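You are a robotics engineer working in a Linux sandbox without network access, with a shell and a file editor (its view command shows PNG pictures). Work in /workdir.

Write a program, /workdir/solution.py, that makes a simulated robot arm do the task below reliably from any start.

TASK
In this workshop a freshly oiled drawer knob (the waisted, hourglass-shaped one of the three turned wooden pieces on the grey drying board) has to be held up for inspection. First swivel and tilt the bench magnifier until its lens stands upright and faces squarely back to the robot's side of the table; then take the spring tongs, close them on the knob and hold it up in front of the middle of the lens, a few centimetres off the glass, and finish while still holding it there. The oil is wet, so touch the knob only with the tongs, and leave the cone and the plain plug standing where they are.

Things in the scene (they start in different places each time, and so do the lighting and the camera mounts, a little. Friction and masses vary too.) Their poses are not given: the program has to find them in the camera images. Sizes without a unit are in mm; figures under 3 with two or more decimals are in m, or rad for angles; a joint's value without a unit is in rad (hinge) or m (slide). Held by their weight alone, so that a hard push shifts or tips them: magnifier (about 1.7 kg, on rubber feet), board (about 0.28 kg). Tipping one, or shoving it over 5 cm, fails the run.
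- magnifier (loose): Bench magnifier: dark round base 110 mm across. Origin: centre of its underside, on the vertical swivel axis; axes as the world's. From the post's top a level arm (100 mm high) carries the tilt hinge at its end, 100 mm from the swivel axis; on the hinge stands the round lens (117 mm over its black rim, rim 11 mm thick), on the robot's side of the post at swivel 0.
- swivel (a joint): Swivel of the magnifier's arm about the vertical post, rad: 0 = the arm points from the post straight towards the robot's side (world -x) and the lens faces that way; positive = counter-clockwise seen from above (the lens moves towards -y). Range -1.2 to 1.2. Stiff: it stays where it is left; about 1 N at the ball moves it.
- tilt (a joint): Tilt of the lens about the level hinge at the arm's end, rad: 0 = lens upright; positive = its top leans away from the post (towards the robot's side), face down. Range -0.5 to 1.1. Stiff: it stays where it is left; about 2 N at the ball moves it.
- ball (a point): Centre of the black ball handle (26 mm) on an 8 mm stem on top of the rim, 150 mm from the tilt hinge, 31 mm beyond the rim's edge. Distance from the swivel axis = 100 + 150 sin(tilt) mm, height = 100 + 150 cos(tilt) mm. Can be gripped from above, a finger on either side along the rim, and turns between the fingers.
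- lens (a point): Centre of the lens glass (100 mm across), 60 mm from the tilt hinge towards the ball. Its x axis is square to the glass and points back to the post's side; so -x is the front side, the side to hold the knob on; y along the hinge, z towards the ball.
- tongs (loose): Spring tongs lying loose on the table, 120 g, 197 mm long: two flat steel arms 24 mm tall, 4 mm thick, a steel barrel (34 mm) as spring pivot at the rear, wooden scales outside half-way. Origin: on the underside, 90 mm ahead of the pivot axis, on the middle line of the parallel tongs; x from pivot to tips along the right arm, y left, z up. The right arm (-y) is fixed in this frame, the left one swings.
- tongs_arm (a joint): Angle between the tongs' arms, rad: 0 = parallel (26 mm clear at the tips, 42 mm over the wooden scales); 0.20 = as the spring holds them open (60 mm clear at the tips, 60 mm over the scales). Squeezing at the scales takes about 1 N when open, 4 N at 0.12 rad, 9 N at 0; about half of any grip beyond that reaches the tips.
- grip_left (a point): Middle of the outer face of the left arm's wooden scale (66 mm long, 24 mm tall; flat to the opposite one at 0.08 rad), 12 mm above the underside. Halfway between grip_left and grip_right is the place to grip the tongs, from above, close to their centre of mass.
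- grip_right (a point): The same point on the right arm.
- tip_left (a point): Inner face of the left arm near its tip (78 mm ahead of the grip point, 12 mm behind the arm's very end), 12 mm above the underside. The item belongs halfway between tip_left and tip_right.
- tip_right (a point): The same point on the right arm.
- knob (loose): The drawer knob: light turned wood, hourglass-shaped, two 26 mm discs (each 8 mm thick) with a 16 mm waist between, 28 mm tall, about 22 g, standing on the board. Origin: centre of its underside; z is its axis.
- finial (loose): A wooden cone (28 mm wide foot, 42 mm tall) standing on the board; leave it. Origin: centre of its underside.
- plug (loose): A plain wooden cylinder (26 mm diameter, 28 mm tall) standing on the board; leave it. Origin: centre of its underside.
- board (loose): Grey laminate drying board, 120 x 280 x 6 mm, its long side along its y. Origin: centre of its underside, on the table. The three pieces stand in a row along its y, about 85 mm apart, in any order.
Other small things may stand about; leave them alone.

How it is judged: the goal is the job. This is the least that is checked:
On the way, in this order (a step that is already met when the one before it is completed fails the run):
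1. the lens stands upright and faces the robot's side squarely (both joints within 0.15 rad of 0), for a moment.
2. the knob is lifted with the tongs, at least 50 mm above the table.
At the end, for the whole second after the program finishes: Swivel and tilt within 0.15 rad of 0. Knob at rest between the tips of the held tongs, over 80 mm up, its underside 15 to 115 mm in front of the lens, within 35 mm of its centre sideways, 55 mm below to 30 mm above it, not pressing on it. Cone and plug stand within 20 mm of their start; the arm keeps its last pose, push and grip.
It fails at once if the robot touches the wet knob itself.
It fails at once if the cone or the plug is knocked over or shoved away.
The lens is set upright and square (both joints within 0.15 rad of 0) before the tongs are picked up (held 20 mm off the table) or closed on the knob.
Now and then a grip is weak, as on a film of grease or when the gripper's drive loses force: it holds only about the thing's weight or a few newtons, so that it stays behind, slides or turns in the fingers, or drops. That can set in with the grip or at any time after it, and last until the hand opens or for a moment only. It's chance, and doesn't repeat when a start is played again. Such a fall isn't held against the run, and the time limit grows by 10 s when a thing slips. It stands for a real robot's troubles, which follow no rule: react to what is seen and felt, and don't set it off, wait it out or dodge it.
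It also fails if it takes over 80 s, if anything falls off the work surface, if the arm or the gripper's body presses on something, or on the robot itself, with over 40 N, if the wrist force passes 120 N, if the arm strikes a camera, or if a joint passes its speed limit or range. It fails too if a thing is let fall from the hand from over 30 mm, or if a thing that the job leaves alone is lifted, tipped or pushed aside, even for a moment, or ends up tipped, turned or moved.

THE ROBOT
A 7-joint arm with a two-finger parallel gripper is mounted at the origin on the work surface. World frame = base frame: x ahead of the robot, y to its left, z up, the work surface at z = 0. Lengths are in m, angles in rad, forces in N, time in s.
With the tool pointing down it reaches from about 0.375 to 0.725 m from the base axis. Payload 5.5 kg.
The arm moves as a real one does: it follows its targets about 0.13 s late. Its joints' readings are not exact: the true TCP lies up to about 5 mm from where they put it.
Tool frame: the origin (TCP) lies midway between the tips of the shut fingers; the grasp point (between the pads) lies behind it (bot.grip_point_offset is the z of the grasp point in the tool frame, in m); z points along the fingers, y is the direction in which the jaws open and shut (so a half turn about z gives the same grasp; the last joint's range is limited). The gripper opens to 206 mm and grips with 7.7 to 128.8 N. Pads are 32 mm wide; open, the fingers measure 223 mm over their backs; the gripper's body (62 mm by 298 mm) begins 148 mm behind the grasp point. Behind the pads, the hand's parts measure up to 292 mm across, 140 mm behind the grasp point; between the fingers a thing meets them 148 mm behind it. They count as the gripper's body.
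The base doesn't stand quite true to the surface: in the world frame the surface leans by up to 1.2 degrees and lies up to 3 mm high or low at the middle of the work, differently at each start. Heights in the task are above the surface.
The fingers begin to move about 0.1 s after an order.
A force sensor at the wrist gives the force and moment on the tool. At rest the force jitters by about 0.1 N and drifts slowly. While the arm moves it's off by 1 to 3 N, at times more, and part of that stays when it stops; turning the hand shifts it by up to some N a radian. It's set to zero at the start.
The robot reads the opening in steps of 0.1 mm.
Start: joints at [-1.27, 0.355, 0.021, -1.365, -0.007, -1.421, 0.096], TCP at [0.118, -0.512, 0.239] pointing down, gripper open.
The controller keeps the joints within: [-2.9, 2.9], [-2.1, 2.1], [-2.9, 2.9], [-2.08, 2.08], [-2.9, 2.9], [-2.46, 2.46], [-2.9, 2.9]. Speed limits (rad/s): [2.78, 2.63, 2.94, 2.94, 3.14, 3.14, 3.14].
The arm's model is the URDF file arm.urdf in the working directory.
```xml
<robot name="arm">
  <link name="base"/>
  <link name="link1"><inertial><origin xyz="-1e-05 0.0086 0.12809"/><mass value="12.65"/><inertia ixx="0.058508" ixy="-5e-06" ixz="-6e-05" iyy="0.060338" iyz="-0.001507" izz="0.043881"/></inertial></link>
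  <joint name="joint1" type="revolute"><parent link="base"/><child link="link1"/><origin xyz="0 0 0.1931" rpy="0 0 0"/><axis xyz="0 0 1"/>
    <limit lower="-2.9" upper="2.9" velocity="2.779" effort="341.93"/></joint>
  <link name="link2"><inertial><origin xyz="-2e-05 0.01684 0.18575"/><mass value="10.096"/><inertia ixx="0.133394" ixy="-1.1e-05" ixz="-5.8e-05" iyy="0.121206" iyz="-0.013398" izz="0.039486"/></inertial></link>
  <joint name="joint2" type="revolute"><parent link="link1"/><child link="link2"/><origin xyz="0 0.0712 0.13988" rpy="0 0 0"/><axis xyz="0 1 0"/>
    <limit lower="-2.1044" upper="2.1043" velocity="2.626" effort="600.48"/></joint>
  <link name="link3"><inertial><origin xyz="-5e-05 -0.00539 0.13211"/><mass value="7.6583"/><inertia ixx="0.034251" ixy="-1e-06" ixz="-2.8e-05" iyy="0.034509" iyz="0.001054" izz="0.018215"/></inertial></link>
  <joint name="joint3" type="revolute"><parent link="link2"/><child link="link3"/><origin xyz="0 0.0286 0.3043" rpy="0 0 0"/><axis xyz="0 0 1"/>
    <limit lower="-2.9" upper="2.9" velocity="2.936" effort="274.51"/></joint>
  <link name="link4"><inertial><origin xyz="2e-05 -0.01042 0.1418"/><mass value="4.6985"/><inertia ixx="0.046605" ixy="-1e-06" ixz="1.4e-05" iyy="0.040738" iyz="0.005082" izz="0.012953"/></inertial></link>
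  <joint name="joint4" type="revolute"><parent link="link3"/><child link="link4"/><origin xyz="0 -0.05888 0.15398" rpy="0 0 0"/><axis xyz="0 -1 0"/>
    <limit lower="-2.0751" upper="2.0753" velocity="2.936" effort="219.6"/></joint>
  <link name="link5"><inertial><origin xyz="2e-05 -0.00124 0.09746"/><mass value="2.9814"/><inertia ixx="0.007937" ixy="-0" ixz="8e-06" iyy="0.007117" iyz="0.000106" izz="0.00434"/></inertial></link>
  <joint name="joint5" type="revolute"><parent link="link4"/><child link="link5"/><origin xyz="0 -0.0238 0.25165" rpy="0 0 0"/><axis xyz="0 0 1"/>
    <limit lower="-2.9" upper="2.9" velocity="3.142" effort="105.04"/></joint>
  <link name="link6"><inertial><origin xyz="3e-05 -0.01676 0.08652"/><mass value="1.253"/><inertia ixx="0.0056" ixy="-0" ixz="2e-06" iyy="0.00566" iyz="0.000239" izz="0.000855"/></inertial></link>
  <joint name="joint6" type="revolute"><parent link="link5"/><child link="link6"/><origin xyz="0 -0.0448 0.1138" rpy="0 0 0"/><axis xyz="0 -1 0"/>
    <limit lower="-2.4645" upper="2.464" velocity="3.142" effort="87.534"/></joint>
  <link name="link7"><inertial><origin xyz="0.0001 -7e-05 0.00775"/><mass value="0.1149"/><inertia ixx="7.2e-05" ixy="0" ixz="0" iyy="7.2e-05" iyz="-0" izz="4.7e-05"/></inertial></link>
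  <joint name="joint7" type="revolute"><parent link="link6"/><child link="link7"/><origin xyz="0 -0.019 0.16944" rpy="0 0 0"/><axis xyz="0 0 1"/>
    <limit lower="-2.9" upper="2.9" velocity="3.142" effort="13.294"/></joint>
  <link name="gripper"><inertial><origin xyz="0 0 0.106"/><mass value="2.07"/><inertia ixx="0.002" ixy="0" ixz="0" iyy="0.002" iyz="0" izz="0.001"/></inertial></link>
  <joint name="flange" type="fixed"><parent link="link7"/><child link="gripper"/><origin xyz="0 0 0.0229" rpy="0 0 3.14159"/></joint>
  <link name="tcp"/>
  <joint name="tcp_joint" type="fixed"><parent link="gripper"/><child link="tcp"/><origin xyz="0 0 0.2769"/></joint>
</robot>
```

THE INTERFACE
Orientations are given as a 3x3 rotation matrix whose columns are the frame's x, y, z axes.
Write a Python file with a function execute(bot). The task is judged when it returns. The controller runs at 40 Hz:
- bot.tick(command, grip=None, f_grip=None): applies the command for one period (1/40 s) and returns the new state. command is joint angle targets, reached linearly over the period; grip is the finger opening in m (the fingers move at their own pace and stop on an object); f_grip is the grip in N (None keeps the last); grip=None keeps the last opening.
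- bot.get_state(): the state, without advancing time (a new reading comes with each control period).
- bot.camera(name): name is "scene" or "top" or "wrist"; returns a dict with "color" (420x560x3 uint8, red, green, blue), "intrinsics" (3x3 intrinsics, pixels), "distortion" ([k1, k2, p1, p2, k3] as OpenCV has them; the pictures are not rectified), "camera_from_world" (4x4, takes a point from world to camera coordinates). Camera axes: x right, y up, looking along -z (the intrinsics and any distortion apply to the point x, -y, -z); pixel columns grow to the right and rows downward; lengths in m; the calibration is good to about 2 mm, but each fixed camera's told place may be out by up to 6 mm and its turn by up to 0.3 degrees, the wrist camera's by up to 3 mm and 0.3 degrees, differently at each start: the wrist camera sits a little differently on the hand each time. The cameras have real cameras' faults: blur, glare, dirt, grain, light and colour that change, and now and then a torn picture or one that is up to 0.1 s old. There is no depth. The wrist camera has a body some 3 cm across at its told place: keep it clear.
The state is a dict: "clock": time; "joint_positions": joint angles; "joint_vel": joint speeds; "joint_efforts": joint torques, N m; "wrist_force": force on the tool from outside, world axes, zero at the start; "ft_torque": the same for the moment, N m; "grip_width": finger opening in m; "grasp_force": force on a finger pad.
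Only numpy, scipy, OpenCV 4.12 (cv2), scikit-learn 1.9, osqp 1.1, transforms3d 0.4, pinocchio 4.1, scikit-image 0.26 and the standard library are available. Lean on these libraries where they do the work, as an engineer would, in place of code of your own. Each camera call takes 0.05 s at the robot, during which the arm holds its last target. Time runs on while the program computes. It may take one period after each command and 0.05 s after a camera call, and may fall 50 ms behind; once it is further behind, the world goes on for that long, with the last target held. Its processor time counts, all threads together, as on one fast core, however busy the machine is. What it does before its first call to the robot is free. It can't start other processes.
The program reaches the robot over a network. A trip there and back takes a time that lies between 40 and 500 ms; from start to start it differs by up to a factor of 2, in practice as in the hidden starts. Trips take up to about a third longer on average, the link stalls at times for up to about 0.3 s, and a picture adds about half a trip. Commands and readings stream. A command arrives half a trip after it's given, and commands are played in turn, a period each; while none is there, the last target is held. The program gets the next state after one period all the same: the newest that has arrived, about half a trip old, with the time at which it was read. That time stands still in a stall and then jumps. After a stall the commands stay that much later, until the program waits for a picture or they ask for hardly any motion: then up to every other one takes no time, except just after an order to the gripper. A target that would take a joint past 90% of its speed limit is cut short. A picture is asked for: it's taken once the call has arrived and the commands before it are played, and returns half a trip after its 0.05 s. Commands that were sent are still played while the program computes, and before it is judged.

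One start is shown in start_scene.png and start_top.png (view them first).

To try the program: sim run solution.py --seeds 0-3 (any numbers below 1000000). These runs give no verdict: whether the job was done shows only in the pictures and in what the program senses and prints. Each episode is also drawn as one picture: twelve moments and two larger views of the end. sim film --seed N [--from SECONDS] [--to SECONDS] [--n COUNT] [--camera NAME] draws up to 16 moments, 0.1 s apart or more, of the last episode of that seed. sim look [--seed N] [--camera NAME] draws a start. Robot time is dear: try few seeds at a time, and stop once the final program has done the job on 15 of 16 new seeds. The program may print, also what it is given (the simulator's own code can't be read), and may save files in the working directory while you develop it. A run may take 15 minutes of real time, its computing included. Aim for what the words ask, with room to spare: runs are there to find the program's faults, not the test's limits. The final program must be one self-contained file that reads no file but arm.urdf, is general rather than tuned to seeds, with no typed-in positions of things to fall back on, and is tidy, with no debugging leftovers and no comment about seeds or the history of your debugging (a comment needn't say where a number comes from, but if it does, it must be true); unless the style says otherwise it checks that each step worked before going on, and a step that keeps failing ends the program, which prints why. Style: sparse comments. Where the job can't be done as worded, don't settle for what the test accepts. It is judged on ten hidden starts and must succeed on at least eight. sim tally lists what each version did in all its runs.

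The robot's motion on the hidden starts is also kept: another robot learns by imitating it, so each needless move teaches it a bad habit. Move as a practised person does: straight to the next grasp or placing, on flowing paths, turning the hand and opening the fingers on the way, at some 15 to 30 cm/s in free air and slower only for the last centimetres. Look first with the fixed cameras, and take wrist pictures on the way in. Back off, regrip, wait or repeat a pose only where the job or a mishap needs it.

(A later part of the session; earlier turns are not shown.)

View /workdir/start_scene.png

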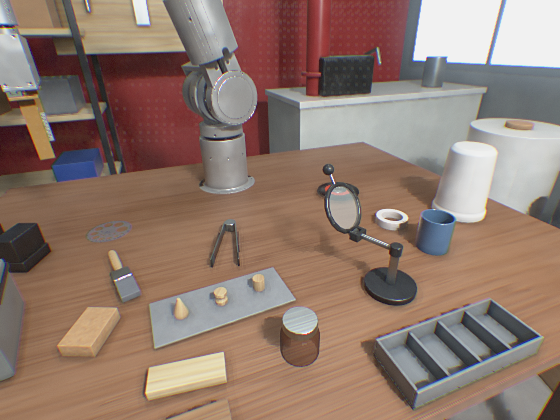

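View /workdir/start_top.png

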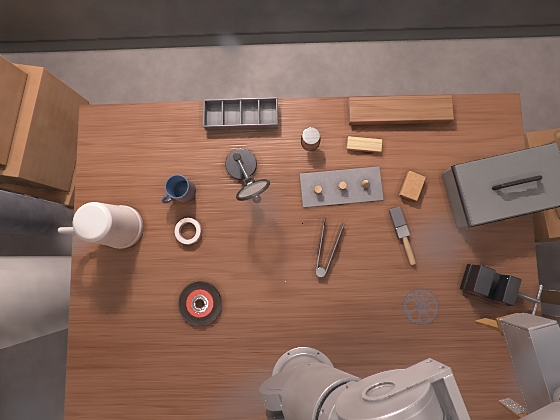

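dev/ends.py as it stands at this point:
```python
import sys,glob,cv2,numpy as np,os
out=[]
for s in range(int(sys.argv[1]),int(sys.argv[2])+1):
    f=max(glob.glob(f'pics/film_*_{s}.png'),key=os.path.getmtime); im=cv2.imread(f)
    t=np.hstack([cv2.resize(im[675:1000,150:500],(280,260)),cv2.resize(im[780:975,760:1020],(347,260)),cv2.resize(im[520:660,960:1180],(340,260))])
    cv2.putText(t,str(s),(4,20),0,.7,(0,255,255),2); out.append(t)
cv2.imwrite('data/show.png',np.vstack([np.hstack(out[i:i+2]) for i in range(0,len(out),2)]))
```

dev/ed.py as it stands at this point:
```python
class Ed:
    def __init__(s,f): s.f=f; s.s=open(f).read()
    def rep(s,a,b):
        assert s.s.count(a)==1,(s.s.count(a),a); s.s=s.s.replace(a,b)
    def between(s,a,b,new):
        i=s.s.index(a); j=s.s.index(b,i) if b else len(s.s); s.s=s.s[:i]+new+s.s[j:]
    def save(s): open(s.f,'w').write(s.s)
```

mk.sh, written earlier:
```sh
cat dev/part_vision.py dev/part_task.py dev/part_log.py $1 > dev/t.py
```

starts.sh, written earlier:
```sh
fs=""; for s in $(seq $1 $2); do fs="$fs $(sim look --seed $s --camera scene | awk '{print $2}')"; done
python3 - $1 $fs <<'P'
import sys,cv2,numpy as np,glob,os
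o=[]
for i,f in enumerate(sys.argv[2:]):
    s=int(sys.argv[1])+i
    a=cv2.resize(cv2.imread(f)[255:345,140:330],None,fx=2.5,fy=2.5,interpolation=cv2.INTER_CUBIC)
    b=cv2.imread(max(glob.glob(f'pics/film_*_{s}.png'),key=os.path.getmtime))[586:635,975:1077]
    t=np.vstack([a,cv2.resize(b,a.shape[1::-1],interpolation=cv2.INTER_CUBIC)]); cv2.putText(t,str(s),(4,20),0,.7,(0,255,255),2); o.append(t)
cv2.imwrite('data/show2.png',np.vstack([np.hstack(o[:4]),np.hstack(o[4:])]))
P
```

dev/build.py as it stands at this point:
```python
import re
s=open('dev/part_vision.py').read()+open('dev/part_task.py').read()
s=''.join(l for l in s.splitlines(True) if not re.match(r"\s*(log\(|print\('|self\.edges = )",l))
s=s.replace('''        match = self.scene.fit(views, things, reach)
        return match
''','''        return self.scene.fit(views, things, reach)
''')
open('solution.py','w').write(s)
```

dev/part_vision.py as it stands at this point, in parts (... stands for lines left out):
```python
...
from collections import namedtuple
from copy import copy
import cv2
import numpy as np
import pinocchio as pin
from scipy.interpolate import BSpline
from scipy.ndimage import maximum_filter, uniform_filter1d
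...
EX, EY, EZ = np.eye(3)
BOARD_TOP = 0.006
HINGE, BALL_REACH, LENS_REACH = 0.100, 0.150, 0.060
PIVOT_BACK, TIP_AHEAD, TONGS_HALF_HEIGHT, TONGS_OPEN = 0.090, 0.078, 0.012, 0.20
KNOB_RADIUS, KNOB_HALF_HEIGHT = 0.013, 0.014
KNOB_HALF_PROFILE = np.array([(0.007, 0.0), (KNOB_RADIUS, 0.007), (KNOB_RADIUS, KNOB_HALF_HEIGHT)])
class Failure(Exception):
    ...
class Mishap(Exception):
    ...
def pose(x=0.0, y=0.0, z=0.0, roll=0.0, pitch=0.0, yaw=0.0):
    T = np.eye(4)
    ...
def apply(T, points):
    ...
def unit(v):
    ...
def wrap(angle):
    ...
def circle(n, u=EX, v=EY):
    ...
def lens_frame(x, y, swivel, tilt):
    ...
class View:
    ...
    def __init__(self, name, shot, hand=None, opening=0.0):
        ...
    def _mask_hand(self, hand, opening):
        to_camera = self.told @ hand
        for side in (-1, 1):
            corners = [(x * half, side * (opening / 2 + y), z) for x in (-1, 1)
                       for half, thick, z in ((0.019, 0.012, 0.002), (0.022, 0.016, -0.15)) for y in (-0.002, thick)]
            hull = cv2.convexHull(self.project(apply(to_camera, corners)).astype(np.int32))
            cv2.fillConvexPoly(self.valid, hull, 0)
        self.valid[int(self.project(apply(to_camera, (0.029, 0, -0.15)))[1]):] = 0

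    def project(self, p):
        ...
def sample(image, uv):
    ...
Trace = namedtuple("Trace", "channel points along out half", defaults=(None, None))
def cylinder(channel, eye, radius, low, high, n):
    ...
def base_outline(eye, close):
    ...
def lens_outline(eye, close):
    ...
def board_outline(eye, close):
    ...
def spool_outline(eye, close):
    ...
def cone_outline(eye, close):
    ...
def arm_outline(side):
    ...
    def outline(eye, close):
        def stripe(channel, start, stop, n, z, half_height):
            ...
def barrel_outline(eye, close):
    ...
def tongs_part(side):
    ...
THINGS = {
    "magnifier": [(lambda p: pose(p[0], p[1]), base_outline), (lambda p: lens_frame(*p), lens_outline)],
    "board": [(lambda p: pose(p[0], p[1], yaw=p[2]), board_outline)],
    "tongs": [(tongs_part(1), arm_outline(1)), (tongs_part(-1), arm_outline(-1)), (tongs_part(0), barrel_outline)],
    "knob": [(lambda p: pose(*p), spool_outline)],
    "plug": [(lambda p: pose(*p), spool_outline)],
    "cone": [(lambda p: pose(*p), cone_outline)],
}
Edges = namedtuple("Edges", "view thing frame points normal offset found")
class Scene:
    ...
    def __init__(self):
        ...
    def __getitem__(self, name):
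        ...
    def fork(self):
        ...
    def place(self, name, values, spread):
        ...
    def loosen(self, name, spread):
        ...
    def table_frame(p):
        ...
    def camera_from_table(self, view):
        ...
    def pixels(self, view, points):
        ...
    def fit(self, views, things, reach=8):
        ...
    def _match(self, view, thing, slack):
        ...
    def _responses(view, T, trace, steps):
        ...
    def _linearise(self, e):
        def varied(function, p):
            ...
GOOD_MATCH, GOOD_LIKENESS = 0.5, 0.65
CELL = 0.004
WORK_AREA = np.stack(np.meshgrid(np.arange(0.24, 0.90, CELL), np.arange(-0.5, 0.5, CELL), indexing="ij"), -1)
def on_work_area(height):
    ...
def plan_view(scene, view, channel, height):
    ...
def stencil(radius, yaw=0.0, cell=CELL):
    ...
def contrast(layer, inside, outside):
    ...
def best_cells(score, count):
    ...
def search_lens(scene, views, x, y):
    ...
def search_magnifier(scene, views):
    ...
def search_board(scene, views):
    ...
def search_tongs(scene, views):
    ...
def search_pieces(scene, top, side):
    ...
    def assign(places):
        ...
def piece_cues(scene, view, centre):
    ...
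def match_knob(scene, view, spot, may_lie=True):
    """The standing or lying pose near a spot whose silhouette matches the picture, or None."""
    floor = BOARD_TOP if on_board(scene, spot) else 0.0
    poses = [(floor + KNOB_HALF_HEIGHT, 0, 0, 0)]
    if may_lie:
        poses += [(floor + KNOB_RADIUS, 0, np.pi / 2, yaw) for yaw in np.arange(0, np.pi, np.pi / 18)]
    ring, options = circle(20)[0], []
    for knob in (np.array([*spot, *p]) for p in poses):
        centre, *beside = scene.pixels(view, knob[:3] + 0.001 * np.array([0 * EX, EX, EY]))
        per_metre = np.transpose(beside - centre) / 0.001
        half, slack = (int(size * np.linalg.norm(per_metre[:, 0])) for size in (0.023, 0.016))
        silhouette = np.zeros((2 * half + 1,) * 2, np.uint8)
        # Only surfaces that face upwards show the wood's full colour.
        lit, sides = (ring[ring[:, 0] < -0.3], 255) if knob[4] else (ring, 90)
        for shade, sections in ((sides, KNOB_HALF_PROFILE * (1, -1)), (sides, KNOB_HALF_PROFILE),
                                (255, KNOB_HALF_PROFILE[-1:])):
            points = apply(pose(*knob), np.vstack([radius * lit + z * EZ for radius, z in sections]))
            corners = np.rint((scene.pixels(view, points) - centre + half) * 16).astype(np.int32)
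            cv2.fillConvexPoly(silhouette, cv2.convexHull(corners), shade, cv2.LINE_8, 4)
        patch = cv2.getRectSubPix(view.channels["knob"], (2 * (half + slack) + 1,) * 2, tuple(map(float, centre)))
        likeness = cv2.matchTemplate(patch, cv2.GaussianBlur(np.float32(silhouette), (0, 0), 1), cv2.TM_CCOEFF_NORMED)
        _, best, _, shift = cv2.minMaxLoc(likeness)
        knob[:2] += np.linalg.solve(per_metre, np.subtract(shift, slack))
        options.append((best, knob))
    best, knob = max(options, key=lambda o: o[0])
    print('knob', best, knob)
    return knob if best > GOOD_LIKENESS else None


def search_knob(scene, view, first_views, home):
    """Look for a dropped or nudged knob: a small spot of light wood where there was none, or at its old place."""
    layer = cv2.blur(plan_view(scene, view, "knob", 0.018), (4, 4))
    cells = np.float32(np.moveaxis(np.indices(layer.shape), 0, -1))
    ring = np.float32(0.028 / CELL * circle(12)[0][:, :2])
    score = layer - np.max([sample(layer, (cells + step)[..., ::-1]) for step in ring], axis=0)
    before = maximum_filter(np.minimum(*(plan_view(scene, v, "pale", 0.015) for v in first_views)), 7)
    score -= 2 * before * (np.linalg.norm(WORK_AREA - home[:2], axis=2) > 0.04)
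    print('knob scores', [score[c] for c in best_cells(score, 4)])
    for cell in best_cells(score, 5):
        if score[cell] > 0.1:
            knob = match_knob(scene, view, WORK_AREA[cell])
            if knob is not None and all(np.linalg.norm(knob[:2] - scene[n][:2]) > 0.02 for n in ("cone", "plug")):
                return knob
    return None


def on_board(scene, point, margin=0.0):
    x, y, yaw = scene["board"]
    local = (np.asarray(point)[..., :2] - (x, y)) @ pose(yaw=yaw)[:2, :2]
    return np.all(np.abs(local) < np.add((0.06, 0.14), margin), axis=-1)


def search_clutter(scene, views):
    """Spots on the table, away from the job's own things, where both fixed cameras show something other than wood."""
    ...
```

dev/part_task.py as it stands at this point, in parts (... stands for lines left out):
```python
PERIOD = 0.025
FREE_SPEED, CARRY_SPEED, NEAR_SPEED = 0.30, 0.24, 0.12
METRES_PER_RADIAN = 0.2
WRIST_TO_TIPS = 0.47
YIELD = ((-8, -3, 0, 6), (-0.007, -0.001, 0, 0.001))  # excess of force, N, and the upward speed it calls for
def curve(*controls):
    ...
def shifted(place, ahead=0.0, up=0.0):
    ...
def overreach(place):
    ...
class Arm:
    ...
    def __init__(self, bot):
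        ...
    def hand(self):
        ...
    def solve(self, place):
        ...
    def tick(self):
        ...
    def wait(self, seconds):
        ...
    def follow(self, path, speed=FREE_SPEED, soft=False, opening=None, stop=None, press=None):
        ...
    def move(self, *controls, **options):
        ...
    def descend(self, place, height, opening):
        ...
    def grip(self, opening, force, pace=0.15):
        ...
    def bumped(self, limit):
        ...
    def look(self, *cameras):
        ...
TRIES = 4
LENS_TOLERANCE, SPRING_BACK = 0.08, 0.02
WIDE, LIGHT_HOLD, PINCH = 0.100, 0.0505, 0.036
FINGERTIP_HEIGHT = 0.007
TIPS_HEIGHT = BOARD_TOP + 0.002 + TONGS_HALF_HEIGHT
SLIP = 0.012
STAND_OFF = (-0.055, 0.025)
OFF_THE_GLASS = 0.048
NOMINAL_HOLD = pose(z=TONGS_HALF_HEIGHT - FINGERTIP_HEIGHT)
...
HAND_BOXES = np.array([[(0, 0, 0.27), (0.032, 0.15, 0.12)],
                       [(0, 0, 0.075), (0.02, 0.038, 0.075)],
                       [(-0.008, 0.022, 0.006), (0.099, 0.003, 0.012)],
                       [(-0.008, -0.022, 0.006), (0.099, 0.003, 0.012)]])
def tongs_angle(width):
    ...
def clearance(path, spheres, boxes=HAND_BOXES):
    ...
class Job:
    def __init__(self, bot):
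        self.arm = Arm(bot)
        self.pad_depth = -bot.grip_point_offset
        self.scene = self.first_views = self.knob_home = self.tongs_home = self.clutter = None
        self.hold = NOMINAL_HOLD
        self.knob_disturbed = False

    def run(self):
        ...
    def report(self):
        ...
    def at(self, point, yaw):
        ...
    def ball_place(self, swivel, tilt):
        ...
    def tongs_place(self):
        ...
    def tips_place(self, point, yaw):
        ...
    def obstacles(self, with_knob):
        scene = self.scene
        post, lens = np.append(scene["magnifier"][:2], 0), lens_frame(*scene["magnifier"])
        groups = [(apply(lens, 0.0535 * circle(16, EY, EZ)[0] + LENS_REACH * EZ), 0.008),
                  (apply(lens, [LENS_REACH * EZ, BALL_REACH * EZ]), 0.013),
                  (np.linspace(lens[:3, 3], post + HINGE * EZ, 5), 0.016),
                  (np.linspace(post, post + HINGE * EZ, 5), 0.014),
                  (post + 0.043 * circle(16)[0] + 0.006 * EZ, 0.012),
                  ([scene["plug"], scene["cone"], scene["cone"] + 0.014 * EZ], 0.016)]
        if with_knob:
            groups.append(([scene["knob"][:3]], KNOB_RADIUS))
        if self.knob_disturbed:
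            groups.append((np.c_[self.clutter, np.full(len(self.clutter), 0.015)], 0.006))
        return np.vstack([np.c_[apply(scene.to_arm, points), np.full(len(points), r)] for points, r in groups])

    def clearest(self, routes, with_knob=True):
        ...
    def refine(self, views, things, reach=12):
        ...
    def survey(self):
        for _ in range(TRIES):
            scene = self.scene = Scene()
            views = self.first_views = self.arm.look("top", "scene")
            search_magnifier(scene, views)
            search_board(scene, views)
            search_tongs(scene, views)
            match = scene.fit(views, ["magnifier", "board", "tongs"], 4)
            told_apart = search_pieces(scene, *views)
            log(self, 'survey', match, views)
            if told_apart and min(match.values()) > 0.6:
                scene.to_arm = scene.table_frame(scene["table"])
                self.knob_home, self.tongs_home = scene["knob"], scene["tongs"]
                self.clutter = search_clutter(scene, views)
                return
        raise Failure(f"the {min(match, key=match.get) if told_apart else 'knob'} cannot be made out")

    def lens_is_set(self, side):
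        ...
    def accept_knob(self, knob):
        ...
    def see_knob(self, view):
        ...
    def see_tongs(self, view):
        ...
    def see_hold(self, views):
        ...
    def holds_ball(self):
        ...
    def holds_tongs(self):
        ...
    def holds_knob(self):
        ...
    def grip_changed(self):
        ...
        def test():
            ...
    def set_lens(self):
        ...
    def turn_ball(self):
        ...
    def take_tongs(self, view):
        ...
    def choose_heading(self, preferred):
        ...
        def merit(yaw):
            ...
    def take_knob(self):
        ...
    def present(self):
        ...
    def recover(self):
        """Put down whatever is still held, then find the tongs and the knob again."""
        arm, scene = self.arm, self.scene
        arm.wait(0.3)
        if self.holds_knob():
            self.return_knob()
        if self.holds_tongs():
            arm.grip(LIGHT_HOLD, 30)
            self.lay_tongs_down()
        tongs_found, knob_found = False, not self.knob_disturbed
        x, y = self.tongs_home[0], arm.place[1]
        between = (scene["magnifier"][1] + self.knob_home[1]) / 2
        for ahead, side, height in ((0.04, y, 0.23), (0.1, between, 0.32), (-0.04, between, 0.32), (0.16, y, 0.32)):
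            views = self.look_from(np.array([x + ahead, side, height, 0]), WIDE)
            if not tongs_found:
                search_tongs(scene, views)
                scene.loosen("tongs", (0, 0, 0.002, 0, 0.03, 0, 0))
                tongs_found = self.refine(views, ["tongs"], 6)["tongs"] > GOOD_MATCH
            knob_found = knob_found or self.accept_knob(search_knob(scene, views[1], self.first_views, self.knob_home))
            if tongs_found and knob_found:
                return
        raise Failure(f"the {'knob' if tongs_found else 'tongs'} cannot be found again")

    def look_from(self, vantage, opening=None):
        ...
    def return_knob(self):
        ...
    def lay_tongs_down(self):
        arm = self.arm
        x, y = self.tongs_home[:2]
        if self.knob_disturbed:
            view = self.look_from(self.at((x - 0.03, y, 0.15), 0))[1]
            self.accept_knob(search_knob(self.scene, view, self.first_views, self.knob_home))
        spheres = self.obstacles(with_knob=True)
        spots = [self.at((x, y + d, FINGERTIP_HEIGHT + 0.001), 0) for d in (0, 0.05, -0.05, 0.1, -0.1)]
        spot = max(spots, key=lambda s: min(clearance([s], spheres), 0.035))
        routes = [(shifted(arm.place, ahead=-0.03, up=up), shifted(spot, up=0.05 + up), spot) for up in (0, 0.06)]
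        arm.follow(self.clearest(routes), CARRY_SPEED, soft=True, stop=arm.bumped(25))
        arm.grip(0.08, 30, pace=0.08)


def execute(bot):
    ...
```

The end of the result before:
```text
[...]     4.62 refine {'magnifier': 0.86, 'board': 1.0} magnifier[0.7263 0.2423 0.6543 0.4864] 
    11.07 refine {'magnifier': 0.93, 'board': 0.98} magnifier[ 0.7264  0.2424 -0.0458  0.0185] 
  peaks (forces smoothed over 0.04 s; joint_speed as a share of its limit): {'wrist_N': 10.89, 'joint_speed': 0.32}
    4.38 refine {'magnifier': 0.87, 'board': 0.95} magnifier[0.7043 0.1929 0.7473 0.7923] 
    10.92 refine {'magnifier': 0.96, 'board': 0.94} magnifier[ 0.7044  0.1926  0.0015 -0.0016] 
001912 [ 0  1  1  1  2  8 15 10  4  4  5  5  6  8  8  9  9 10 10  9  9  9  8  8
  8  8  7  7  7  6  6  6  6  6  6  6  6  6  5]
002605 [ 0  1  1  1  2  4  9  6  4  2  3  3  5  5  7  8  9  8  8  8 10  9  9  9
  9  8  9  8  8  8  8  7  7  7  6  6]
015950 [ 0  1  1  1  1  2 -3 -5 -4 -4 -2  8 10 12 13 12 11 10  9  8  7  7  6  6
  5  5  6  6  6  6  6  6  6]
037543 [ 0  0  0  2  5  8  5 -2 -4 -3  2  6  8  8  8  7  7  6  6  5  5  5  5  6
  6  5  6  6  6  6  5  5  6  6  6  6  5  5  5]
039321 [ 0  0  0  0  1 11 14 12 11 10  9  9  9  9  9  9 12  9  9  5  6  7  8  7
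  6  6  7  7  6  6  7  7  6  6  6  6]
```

```bash
cd /workdir; python3 dev/build.py; awk 'length>120' solution.py; grep -n "#" solution.py | grep -v -- ----; python3 - <<'E'
import ast,re
s=open('solution.py').read(); t=ast.parse(s)
names={n.name for n in ast.walk(t) if isinstance(n,(ast.FunctionDef,ast.ClassDef))}|{n.id for n in ast.walk(t) if isinstance(n,ast.Name) and isinstance(n.ctx,ast.Store)}|{a.asname or a.name for n in ast.walk(t) if isinstance(n,(ast.Import,ast.ImportFrom)) for a in n.names}
print('used once:',[n for n in names if len(re.findall(r'\b'+n+r'\b',s))<2])
E
sim run solution.py --seeds 400-407 | grep -v -e drawn -e printed;  python3 dev/ends.py 400 407; bash dev/starts.sh 400 407
```

View /workdir/data/show.png

View /workdir/data/show2.png

```text
110:# A trace is a set of points on a step edge (`out` points off the thing) or on a stripe (`half` wide each way).
111:# Outlines are given in the part's own frame, as seen from `eye`.
184:# Each thing is a list of rigid parts: (frame on the table from the thing's parameters, outline).
495:        # Only surfaces that face upwards show the wood's full colour.
549:YIELD = ((-8, -3, 0, 6), (-0.007, -0.001, 0, 0.001))  # excess of force, N, and the upward speed it calls for
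690:# Boxes (centre, half size) about the fingertips, x ahead and z up: the gripper's body, the fingers, the held tongs.
901:            # A pull on the ball while swivelling would let the base walk and turn unseen,
902:            # so the tilt leads the swivel and the hand presses lightly down throughout.
used once: ['__getitem__', 'execute']
seed 400: ran (20.62 s, 0.55 s of it while the program computed)
  peaks (forces smoothed over 0.04 s; joint_speed as a share of its limit): {'wrist_N': 15.5, 'joint_speed': 0.32}
    Done: swivel +0.02, tilt +0.00; knob held 49 mm in front of the lens, +0 mm to the side, +2 mm above its centre
seed 401: ran (20.73 s, 0.3 s of it while the program computed)
  peaks (forces smoothed over 0.04 s; joint_speed as a share of its limit): {'wrist_N': 12.2, 'joint_speed': 0.34}
    Done: swivel -0.03, tilt +0.02; knob held 49 mm in front of the lens, +0 mm to the side, +1 mm above its centre
seed 402: ran (20.66 s, 0.88 s of it while the program computed)
  peaks (forces smoothed over 0.04 s; joint_speed as a share of its limit): {'wrist_N': 14.16, 'joint_speed': 0.32}
    Done: swivel +0.03, tilt -0.01; knob held 49 mm in front of the lens, +0 mm to the side, +1 mm above its centre
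seed 403: ran (22.41 s, 0.87 s of it while the program computed)
  peaks (forces smoothed over 0.04 s; joint_speed as a share of its limit): {'wrist_N': 16.61, 'joint_speed': 0.34}
    Done: swivel -0.02, tilt +0.01; knob held 49 mm in front of the lens, +1 mm to the side, +2 mm above its centre
seed 404: ran (21.52 s, 0.53 s of it while the program computed)
  peaks (forces smoothed over 0.04 s; joint_speed as a share of its limit): {'wrist_N': 17.69, 'joint_speed': 0.33}
    Done: swivel +0.03, tilt -0.01; knob held 49 mm in front of the lens, -0 mm to the side, +2 mm above its centre
seed 405: ran (20.16 s, 0.75 s of it while the program computed)
  peaks (forces smoothed over 0.04 s; joint_speed as a share of its limit): {'wrist_N': 14.82, 'joint_speed': 0.39}
    Done: swivel +0.03, tilt -0.01; knob held 49 mm in front of the lens, +0 mm to the side, -0 mm above its centre
seed 406: ran (25.62 s, 0.82 s of it while the program computed)
  peaks (forces smoothed over 0.04 s; joint_speed as a share of its limit): {'wrist_N': 13.41, 'joint_speed': 0.34}
    Mishap: the knob is not where it was seen
    Stopped: the knob lies where the tongs cannot get at it
seed 407: ran (20.3 s, 0.38 s of it while the program computed)
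  peaks (forces smoothed over 0.04 s; joint_speed as a share of its limit): {'wrist_N': 19.54, 'joint_speed': 0.34}
    Done: swivel +0.00, tilt +0.01; knob held 49 mm in front of the lens, +1 mm to the side, -1 mm above its centre
8 run
```

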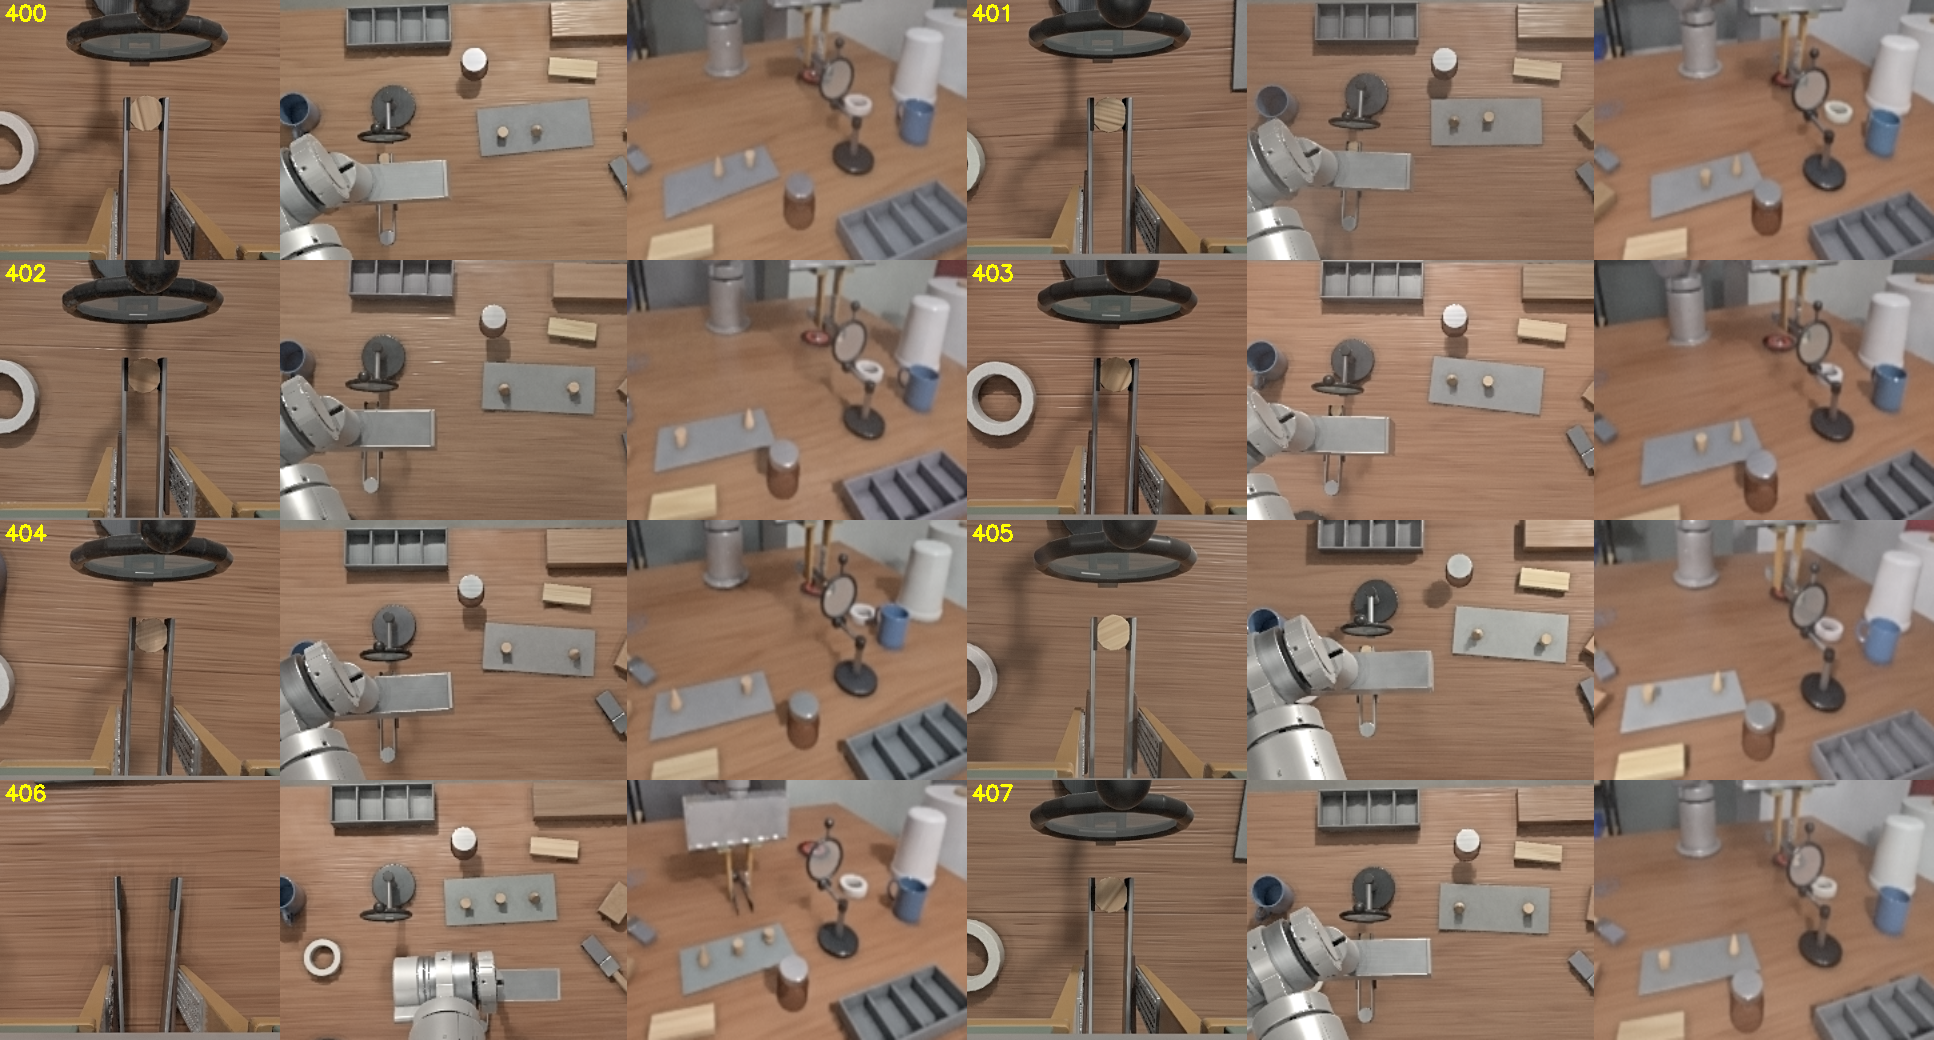

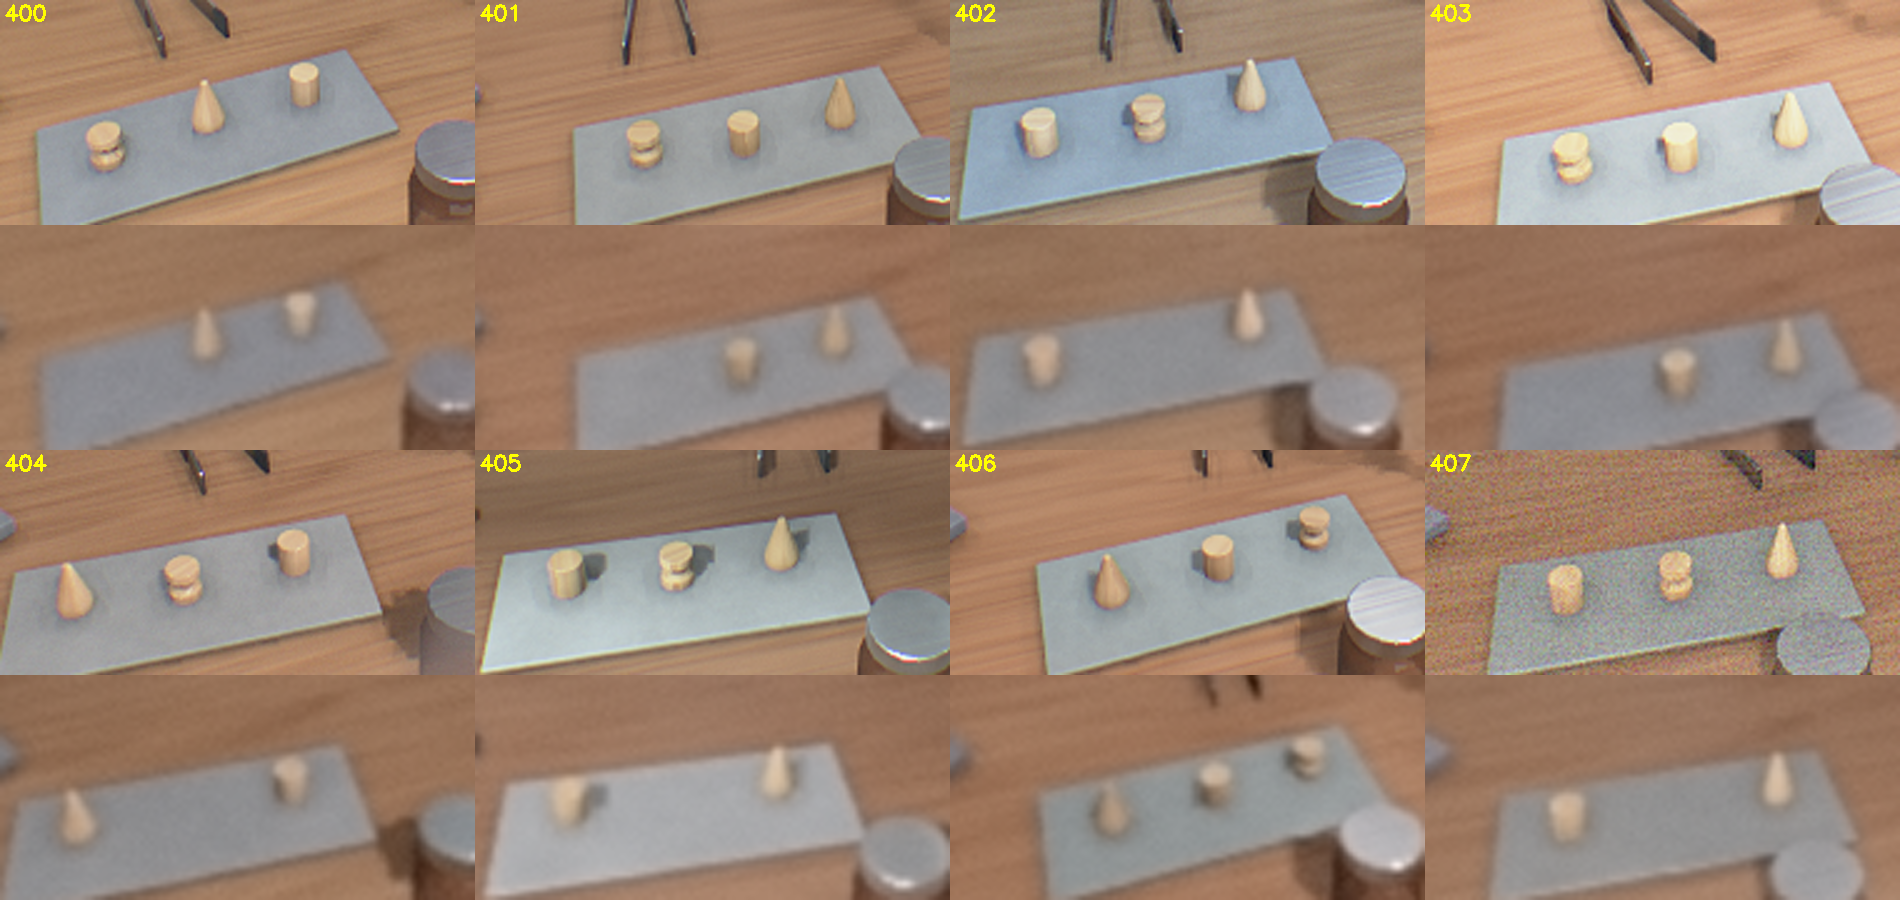

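```bash
cd /workdir; sh dev/mk.sh; sim run dev/t.py --seeds 406-406 | cut -c1-200 | tee data/o.txt; f=$(grep -o 'data/r_.*pkl' data/o.txt); python3 - $f <<'E'
import sys,pickle; sys.path.insert(0,'dev')
from part_vision import *
R=pickle.load(open(sys.argv[1],'rb')); out=[]
W=[c for c in R['shots'] if c['name']=='wrist']
for c in W[2:3]+W[5:6]:
    v=View(c['name'],c,*c['args']); g=lambda a,k:np.dstack([np.clip(a*k,0,255).astype(np.uint8)]*3)
    out.append(np.hstack([c['color'][...,::-1],g(v.channels['knob'],600),g(v.channels['wood'],300)]))
cv2.imwrite('data/show.png',np.vstack(out))
E
```

View /workdir/data/show.png

```text
seed 406: ran (25.0 s, 0.31 s of it while the program computed)
  peaks (forces smoothed over 0.04 s; joint_speed as a share of its limit): {'wrist_N': 13.76, 'joint_speed': 0.34}
  printed:
    cues [-0.0056  0.3213  0.3446] [0.0187 0.     0.2966]
    0.55 survey {'magnifier': 0.9, 'board': 0.97, 'tongs': 0.88} magnifier[0.7041 0.1759 0.5996 0.7939] tongs[ 0.444  -0.0319  0.012   0.      0.     -0.0896  0.2014] 
    4.37 refine {'magnifier': 0.76, 'board': 0.94} magnifier[0.7052 0.1759 0.5983 0.8002] 
    10.58 refine {'magnifier': 0.92, 'board': 0.94} magnifier[0.7054 0.1759 0.0232 0.0101] 
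    10.58 refine {'tongs': 0.93, 'board': 1.0} tongs[ 0.4449 -0.0315  0.012   0.      0.     -0.0816  0.2019] 
    heading 0.3000000000000016 (np.float64(0.026595669255387304), np.float64(0.03282219910730869))
    gaps [0.015 0.015 0.015 0.015]
    13.94 refine {'board': 0.9} 
    knob 0.49324464797973633 [ 0.6601 -0.0029  0.02    0.      0.      0.    ]
    14.32 refine {'board': 0.91} 
    knob 0.4775629937648773 [ 0.6607 -0.0027  0.02    0.      0.      0.    ]
    Mishap: the knob is not where it was seen
    gaps [0.015 0.015 0.015]
    16.28 refine {'board': 0.96} 
    knob scores [np.float32(0.04723594), np.float32(0.039155383), np.float32(0.031446204), np.float32(0.020858243)]
    gaps [0.015 0.015]
    gaps [0.015 0.015 0.015]
    20.21 refine {'board': 0.96} 
    20.21 refine {'tongs': 0.95} tongs[ 0.4445 -0.0334  0.0114  0.      0.0112 -0.0094  0.2012] 
    knob scores [np.float32(0.13452321), np.float32(0.10804111), np.float32(0.05594121), np.float32(0.04722412)]
    knob 0.6455594301223755 [ 0.6589 -0.0023  0.02    0.      0.      0.    ]
    knob 0.7720856666564941 [ 0.4922 -0.347   0.013   0.      1.5708  0.5236]
    21.77 refine {'tongs': 0.93, 'board': 1.0} tongs[ 0.4426 -0.0332  0.0112 -0.      0.0104 -0.0106  0.2015] 
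    heading 0.5235987755982987 (np.float64(-0.010264272779390588), np.float64(-0.004983341652150432))
    Stopped: the knob lies where the tongs cannot get at it
    data/r_008111.pkl
seed 406 drawn, picture: /workdir/pics/film_87_406.png
1 run
```

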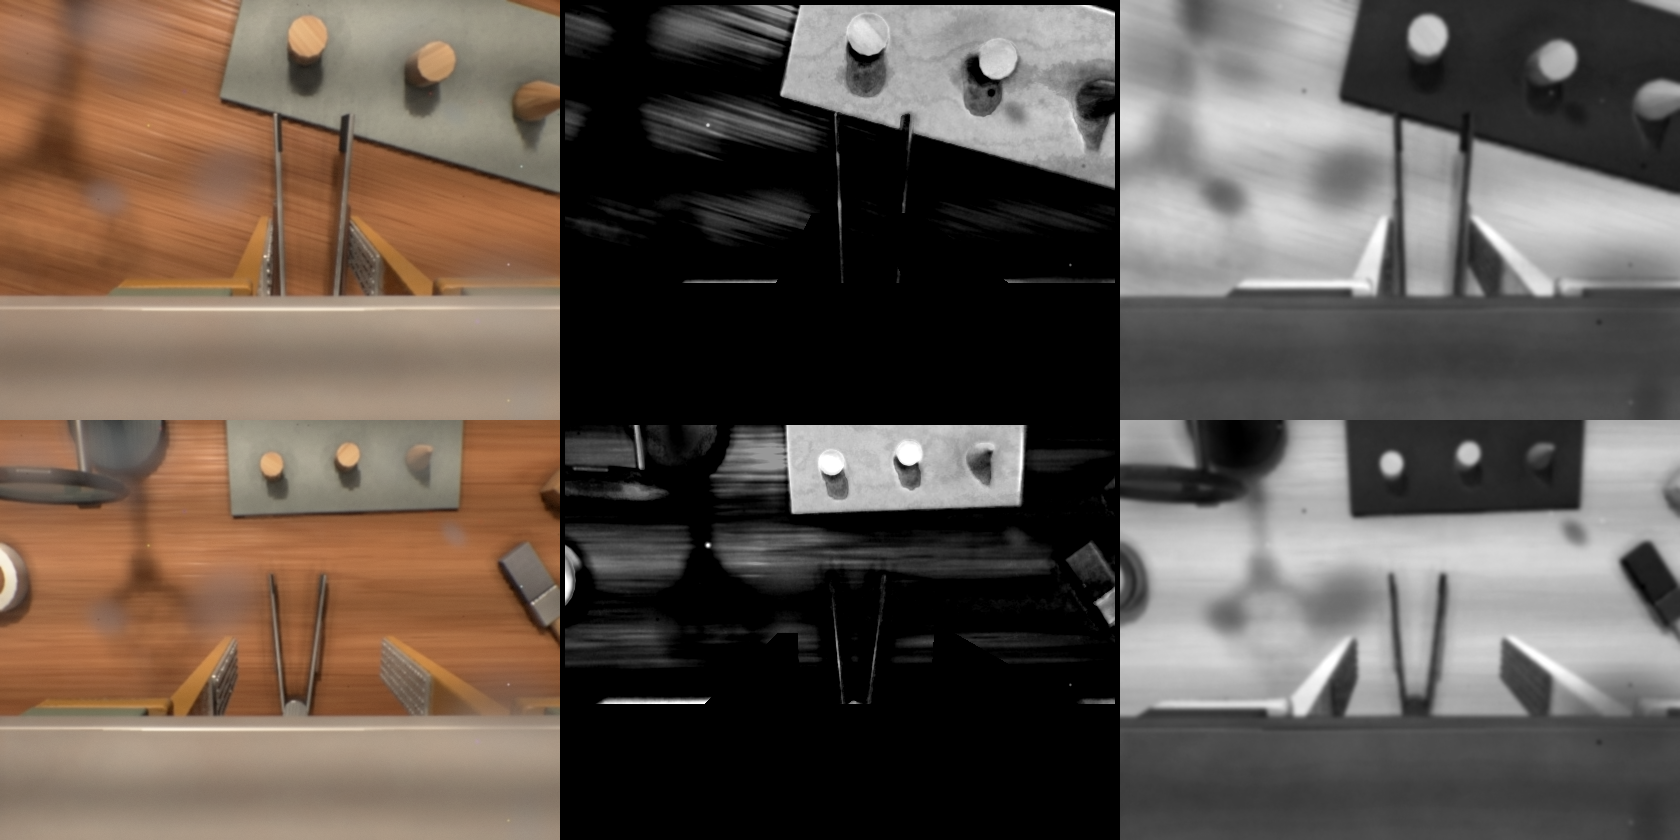

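```bash
cd /workdir; python3 - <<'E'
import sys; sys.path.insert(0,'dev')
from ed import Ed
e=Ed('dev/part_vision.py')
e.rep('(0.029, 0, -0.15)','(0.031, 0, -0.15)')
e.rep('''    floor = BOARD_TOP if on_board(scene, spot) else 0.0
''','''    floor, channels = (BOARD_TOP, ("wood", "knob")) if on_board(scene, spot) else (0.0, ("knob",))
''')
e.between('        patch = cv2.getRectSubPix','    best, knob = max(options','''        silhouette = cv2.GaussianBlur(np.float32(silhouette), (0, 0), 1)
        for channel in channels:
            patch = cv2.getRectSubPix(view.channels[channel], (2 * (half + slack) + 1,) * 2, tuple(map(float, centre)))
            _, best, _, shift = cv2.minMaxLoc(cv2.matchTemplate(patch, silhouette, cv2.TM_CCOEFF_NORMED))
            options.append((best, np.r_[spot + np.linalg.solve(per_metre, np.subtract(shift, slack)), knob[2:]]))
''')
e.between('def search_knob','\n\ndef on_board','''def search_knob(scene, view, clutter):
    """Look for a dropped or nudged knob: a small spot of light wood that is no other known thing."""
    cells = np.float32(np.moveaxis(np.indices(WORK_AREA.shape[:2]), 0, -1))
    ring = np.float32(0.028 / CELL * circle(12)[0][:, :2])

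    def spots(channel):
        layer = cv2.blur(plan_view(scene, view, channel, 0.018), (4, 4))
        return layer - np.max([sample(layer, (cells + step)[..., ::-1]) for step in ring], axis=0)

    score = np.maximum(spots("knob"), spots("wood") * on_board(scene, WORK_AREA))
    print('knob scores', [score[c] for c in best_cells(score, 4)])
    for cell in best_cells(score, 6):
        knob = match_knob(scene, view, WORK_AREA[cell]) if score[cell] > 0.1 else None
        if knob is not None and np.all(np.linalg.norm(clutter - knob[:2], axis=1) > 0.012) and all(
                np.linalg.norm(knob[:2] - scene[other][:2]) > 0.02 for other in ("cone", "plug")):
            return knob
    return None
''')
e.save()
e=Ed('dev/part_task.py')
e.rep('self.scene = self.first_views = self.knob_home','self.scene = self.knob_home')
e.rep('views = self.first_views = self.arm','views = self.arm')
e.s=e.s.replace('self.first_views, self.knob_home)','self.clutter)')
e.save()
E
cat > dev/off8.py <<'E'
import sys,pickle,glob,io,contextlib; sys.path.insert(0,'dev')
from part_vision import *
np.set_printoptions(precision=3,suppress=True,linewidth=200)
V=lambda c:View(c['name'],c,*c['args'])
for f in sorted(glob.glob('data/r_*')+glob.glob('data/old/r_*')):
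    R=pickle.load(open(f,'rb')); S=R['shots']; sc=Scene(); vs=[V(c) for c in S[:2]]
    search_magnifier(sc,vs);search_board(sc,vs);search_tongs(sc,vs);sc.fit(vs,['magnifier','board','tongs'],4)
    with contextlib.redirect_stdout(io.StringIO()): search_pieces(sc,*vs)
    home=sc['knob']; first=True; cl=search_clutter(sc,vs)
    for c in S[2:]:
        if c['name']!='wrist': continue
        v=V(c); sc.loosen('wrist',[.001]*3+[.002]*3); sc.fit([v],['board'],12)
        z=v.hand[2,3]; t=c['state']['clock']; o=io.StringIO()
        with contextlib.redirect_stdout(o):
            if z<.06 and first: first=False; k=match_knob(sc,v,home[:2],False); msg='%s ready %s %s'%(f[-10:-4],o.getvalue()[5:9],(k-home)[:2]*1e3)
            elif not first and z>.14 and (c['state']['grip_width']>.046): r=search_knob(sc,v,cl); msg='     t %.1f %s'%(t,r)
            else: msg=None
        if msg: print(msg)
E
python3 dev/off8.py
```

```text
001912 ready 0.98 [ 2.736 -1.735]
     t 20.5 None
     t 24.4 None
     t 26.4 [ 0.664 -0.017  0.02   0.     0.     0.   ]
002605 ready 0.98 [0.652 1.395]
003159 ready 0.98 [0. 0.]
006487 ready 0.98 [ 0.78  -1.293]
010246 ready 0.98 [ 0.715 -0.609]
     t 21.2 [0.545 0.201 0.014 0.    0.    0.   ]
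     t 25.1 [0.546 0.201 0.014 0.    0.    0.   ]
010726 ready 0.93 [1.272 0.15 ]
015950 ready 0.98 [ 0.07  -0.684]
016363 ready 0.98 [0.136 1.377]
016633 ready 0.97 [1.298 1.399]
016842 ready 0.98 [1.933 0.222]
021638 ready 0.98 [1.879 0.407]
022001 ready 0.98 [1.928 0.706]
024804 ready 0.97 [0. 0.]
     t 19.1 [ 0.656 -0.19   0.02   0.     0.     0.   ]
     t 28.1 None
     t 32.1 [ 0.655 -0.189  0.02   0.     0.     0.   ]
026259 ready 0.98 [ 0.912 -1.231]
029067 ready 0.98 [ 0.066 -0.69 ]
033059 ready 0.98 [-0.514 -1.43 ]
033895 ready 0.98 [4.629 1.007]
     t 18.0 [0.568 0.006 0.014 0.    0.    0.   ]
039353 ready 0.98 [ 0.718 -0.617]
     t 22.8 [ 0.573 -0.373  0.013  0.     1.571  0.349]
     t 26.6 [ 0.647 -0.015  0.02   0.     0.     0.   ]
008111 ready 0.97 [3.916 0.528]
     t 16.3 None
     t 20.2 [ 0.655 -0.003  0.02   0.     0.     0.   ]
```

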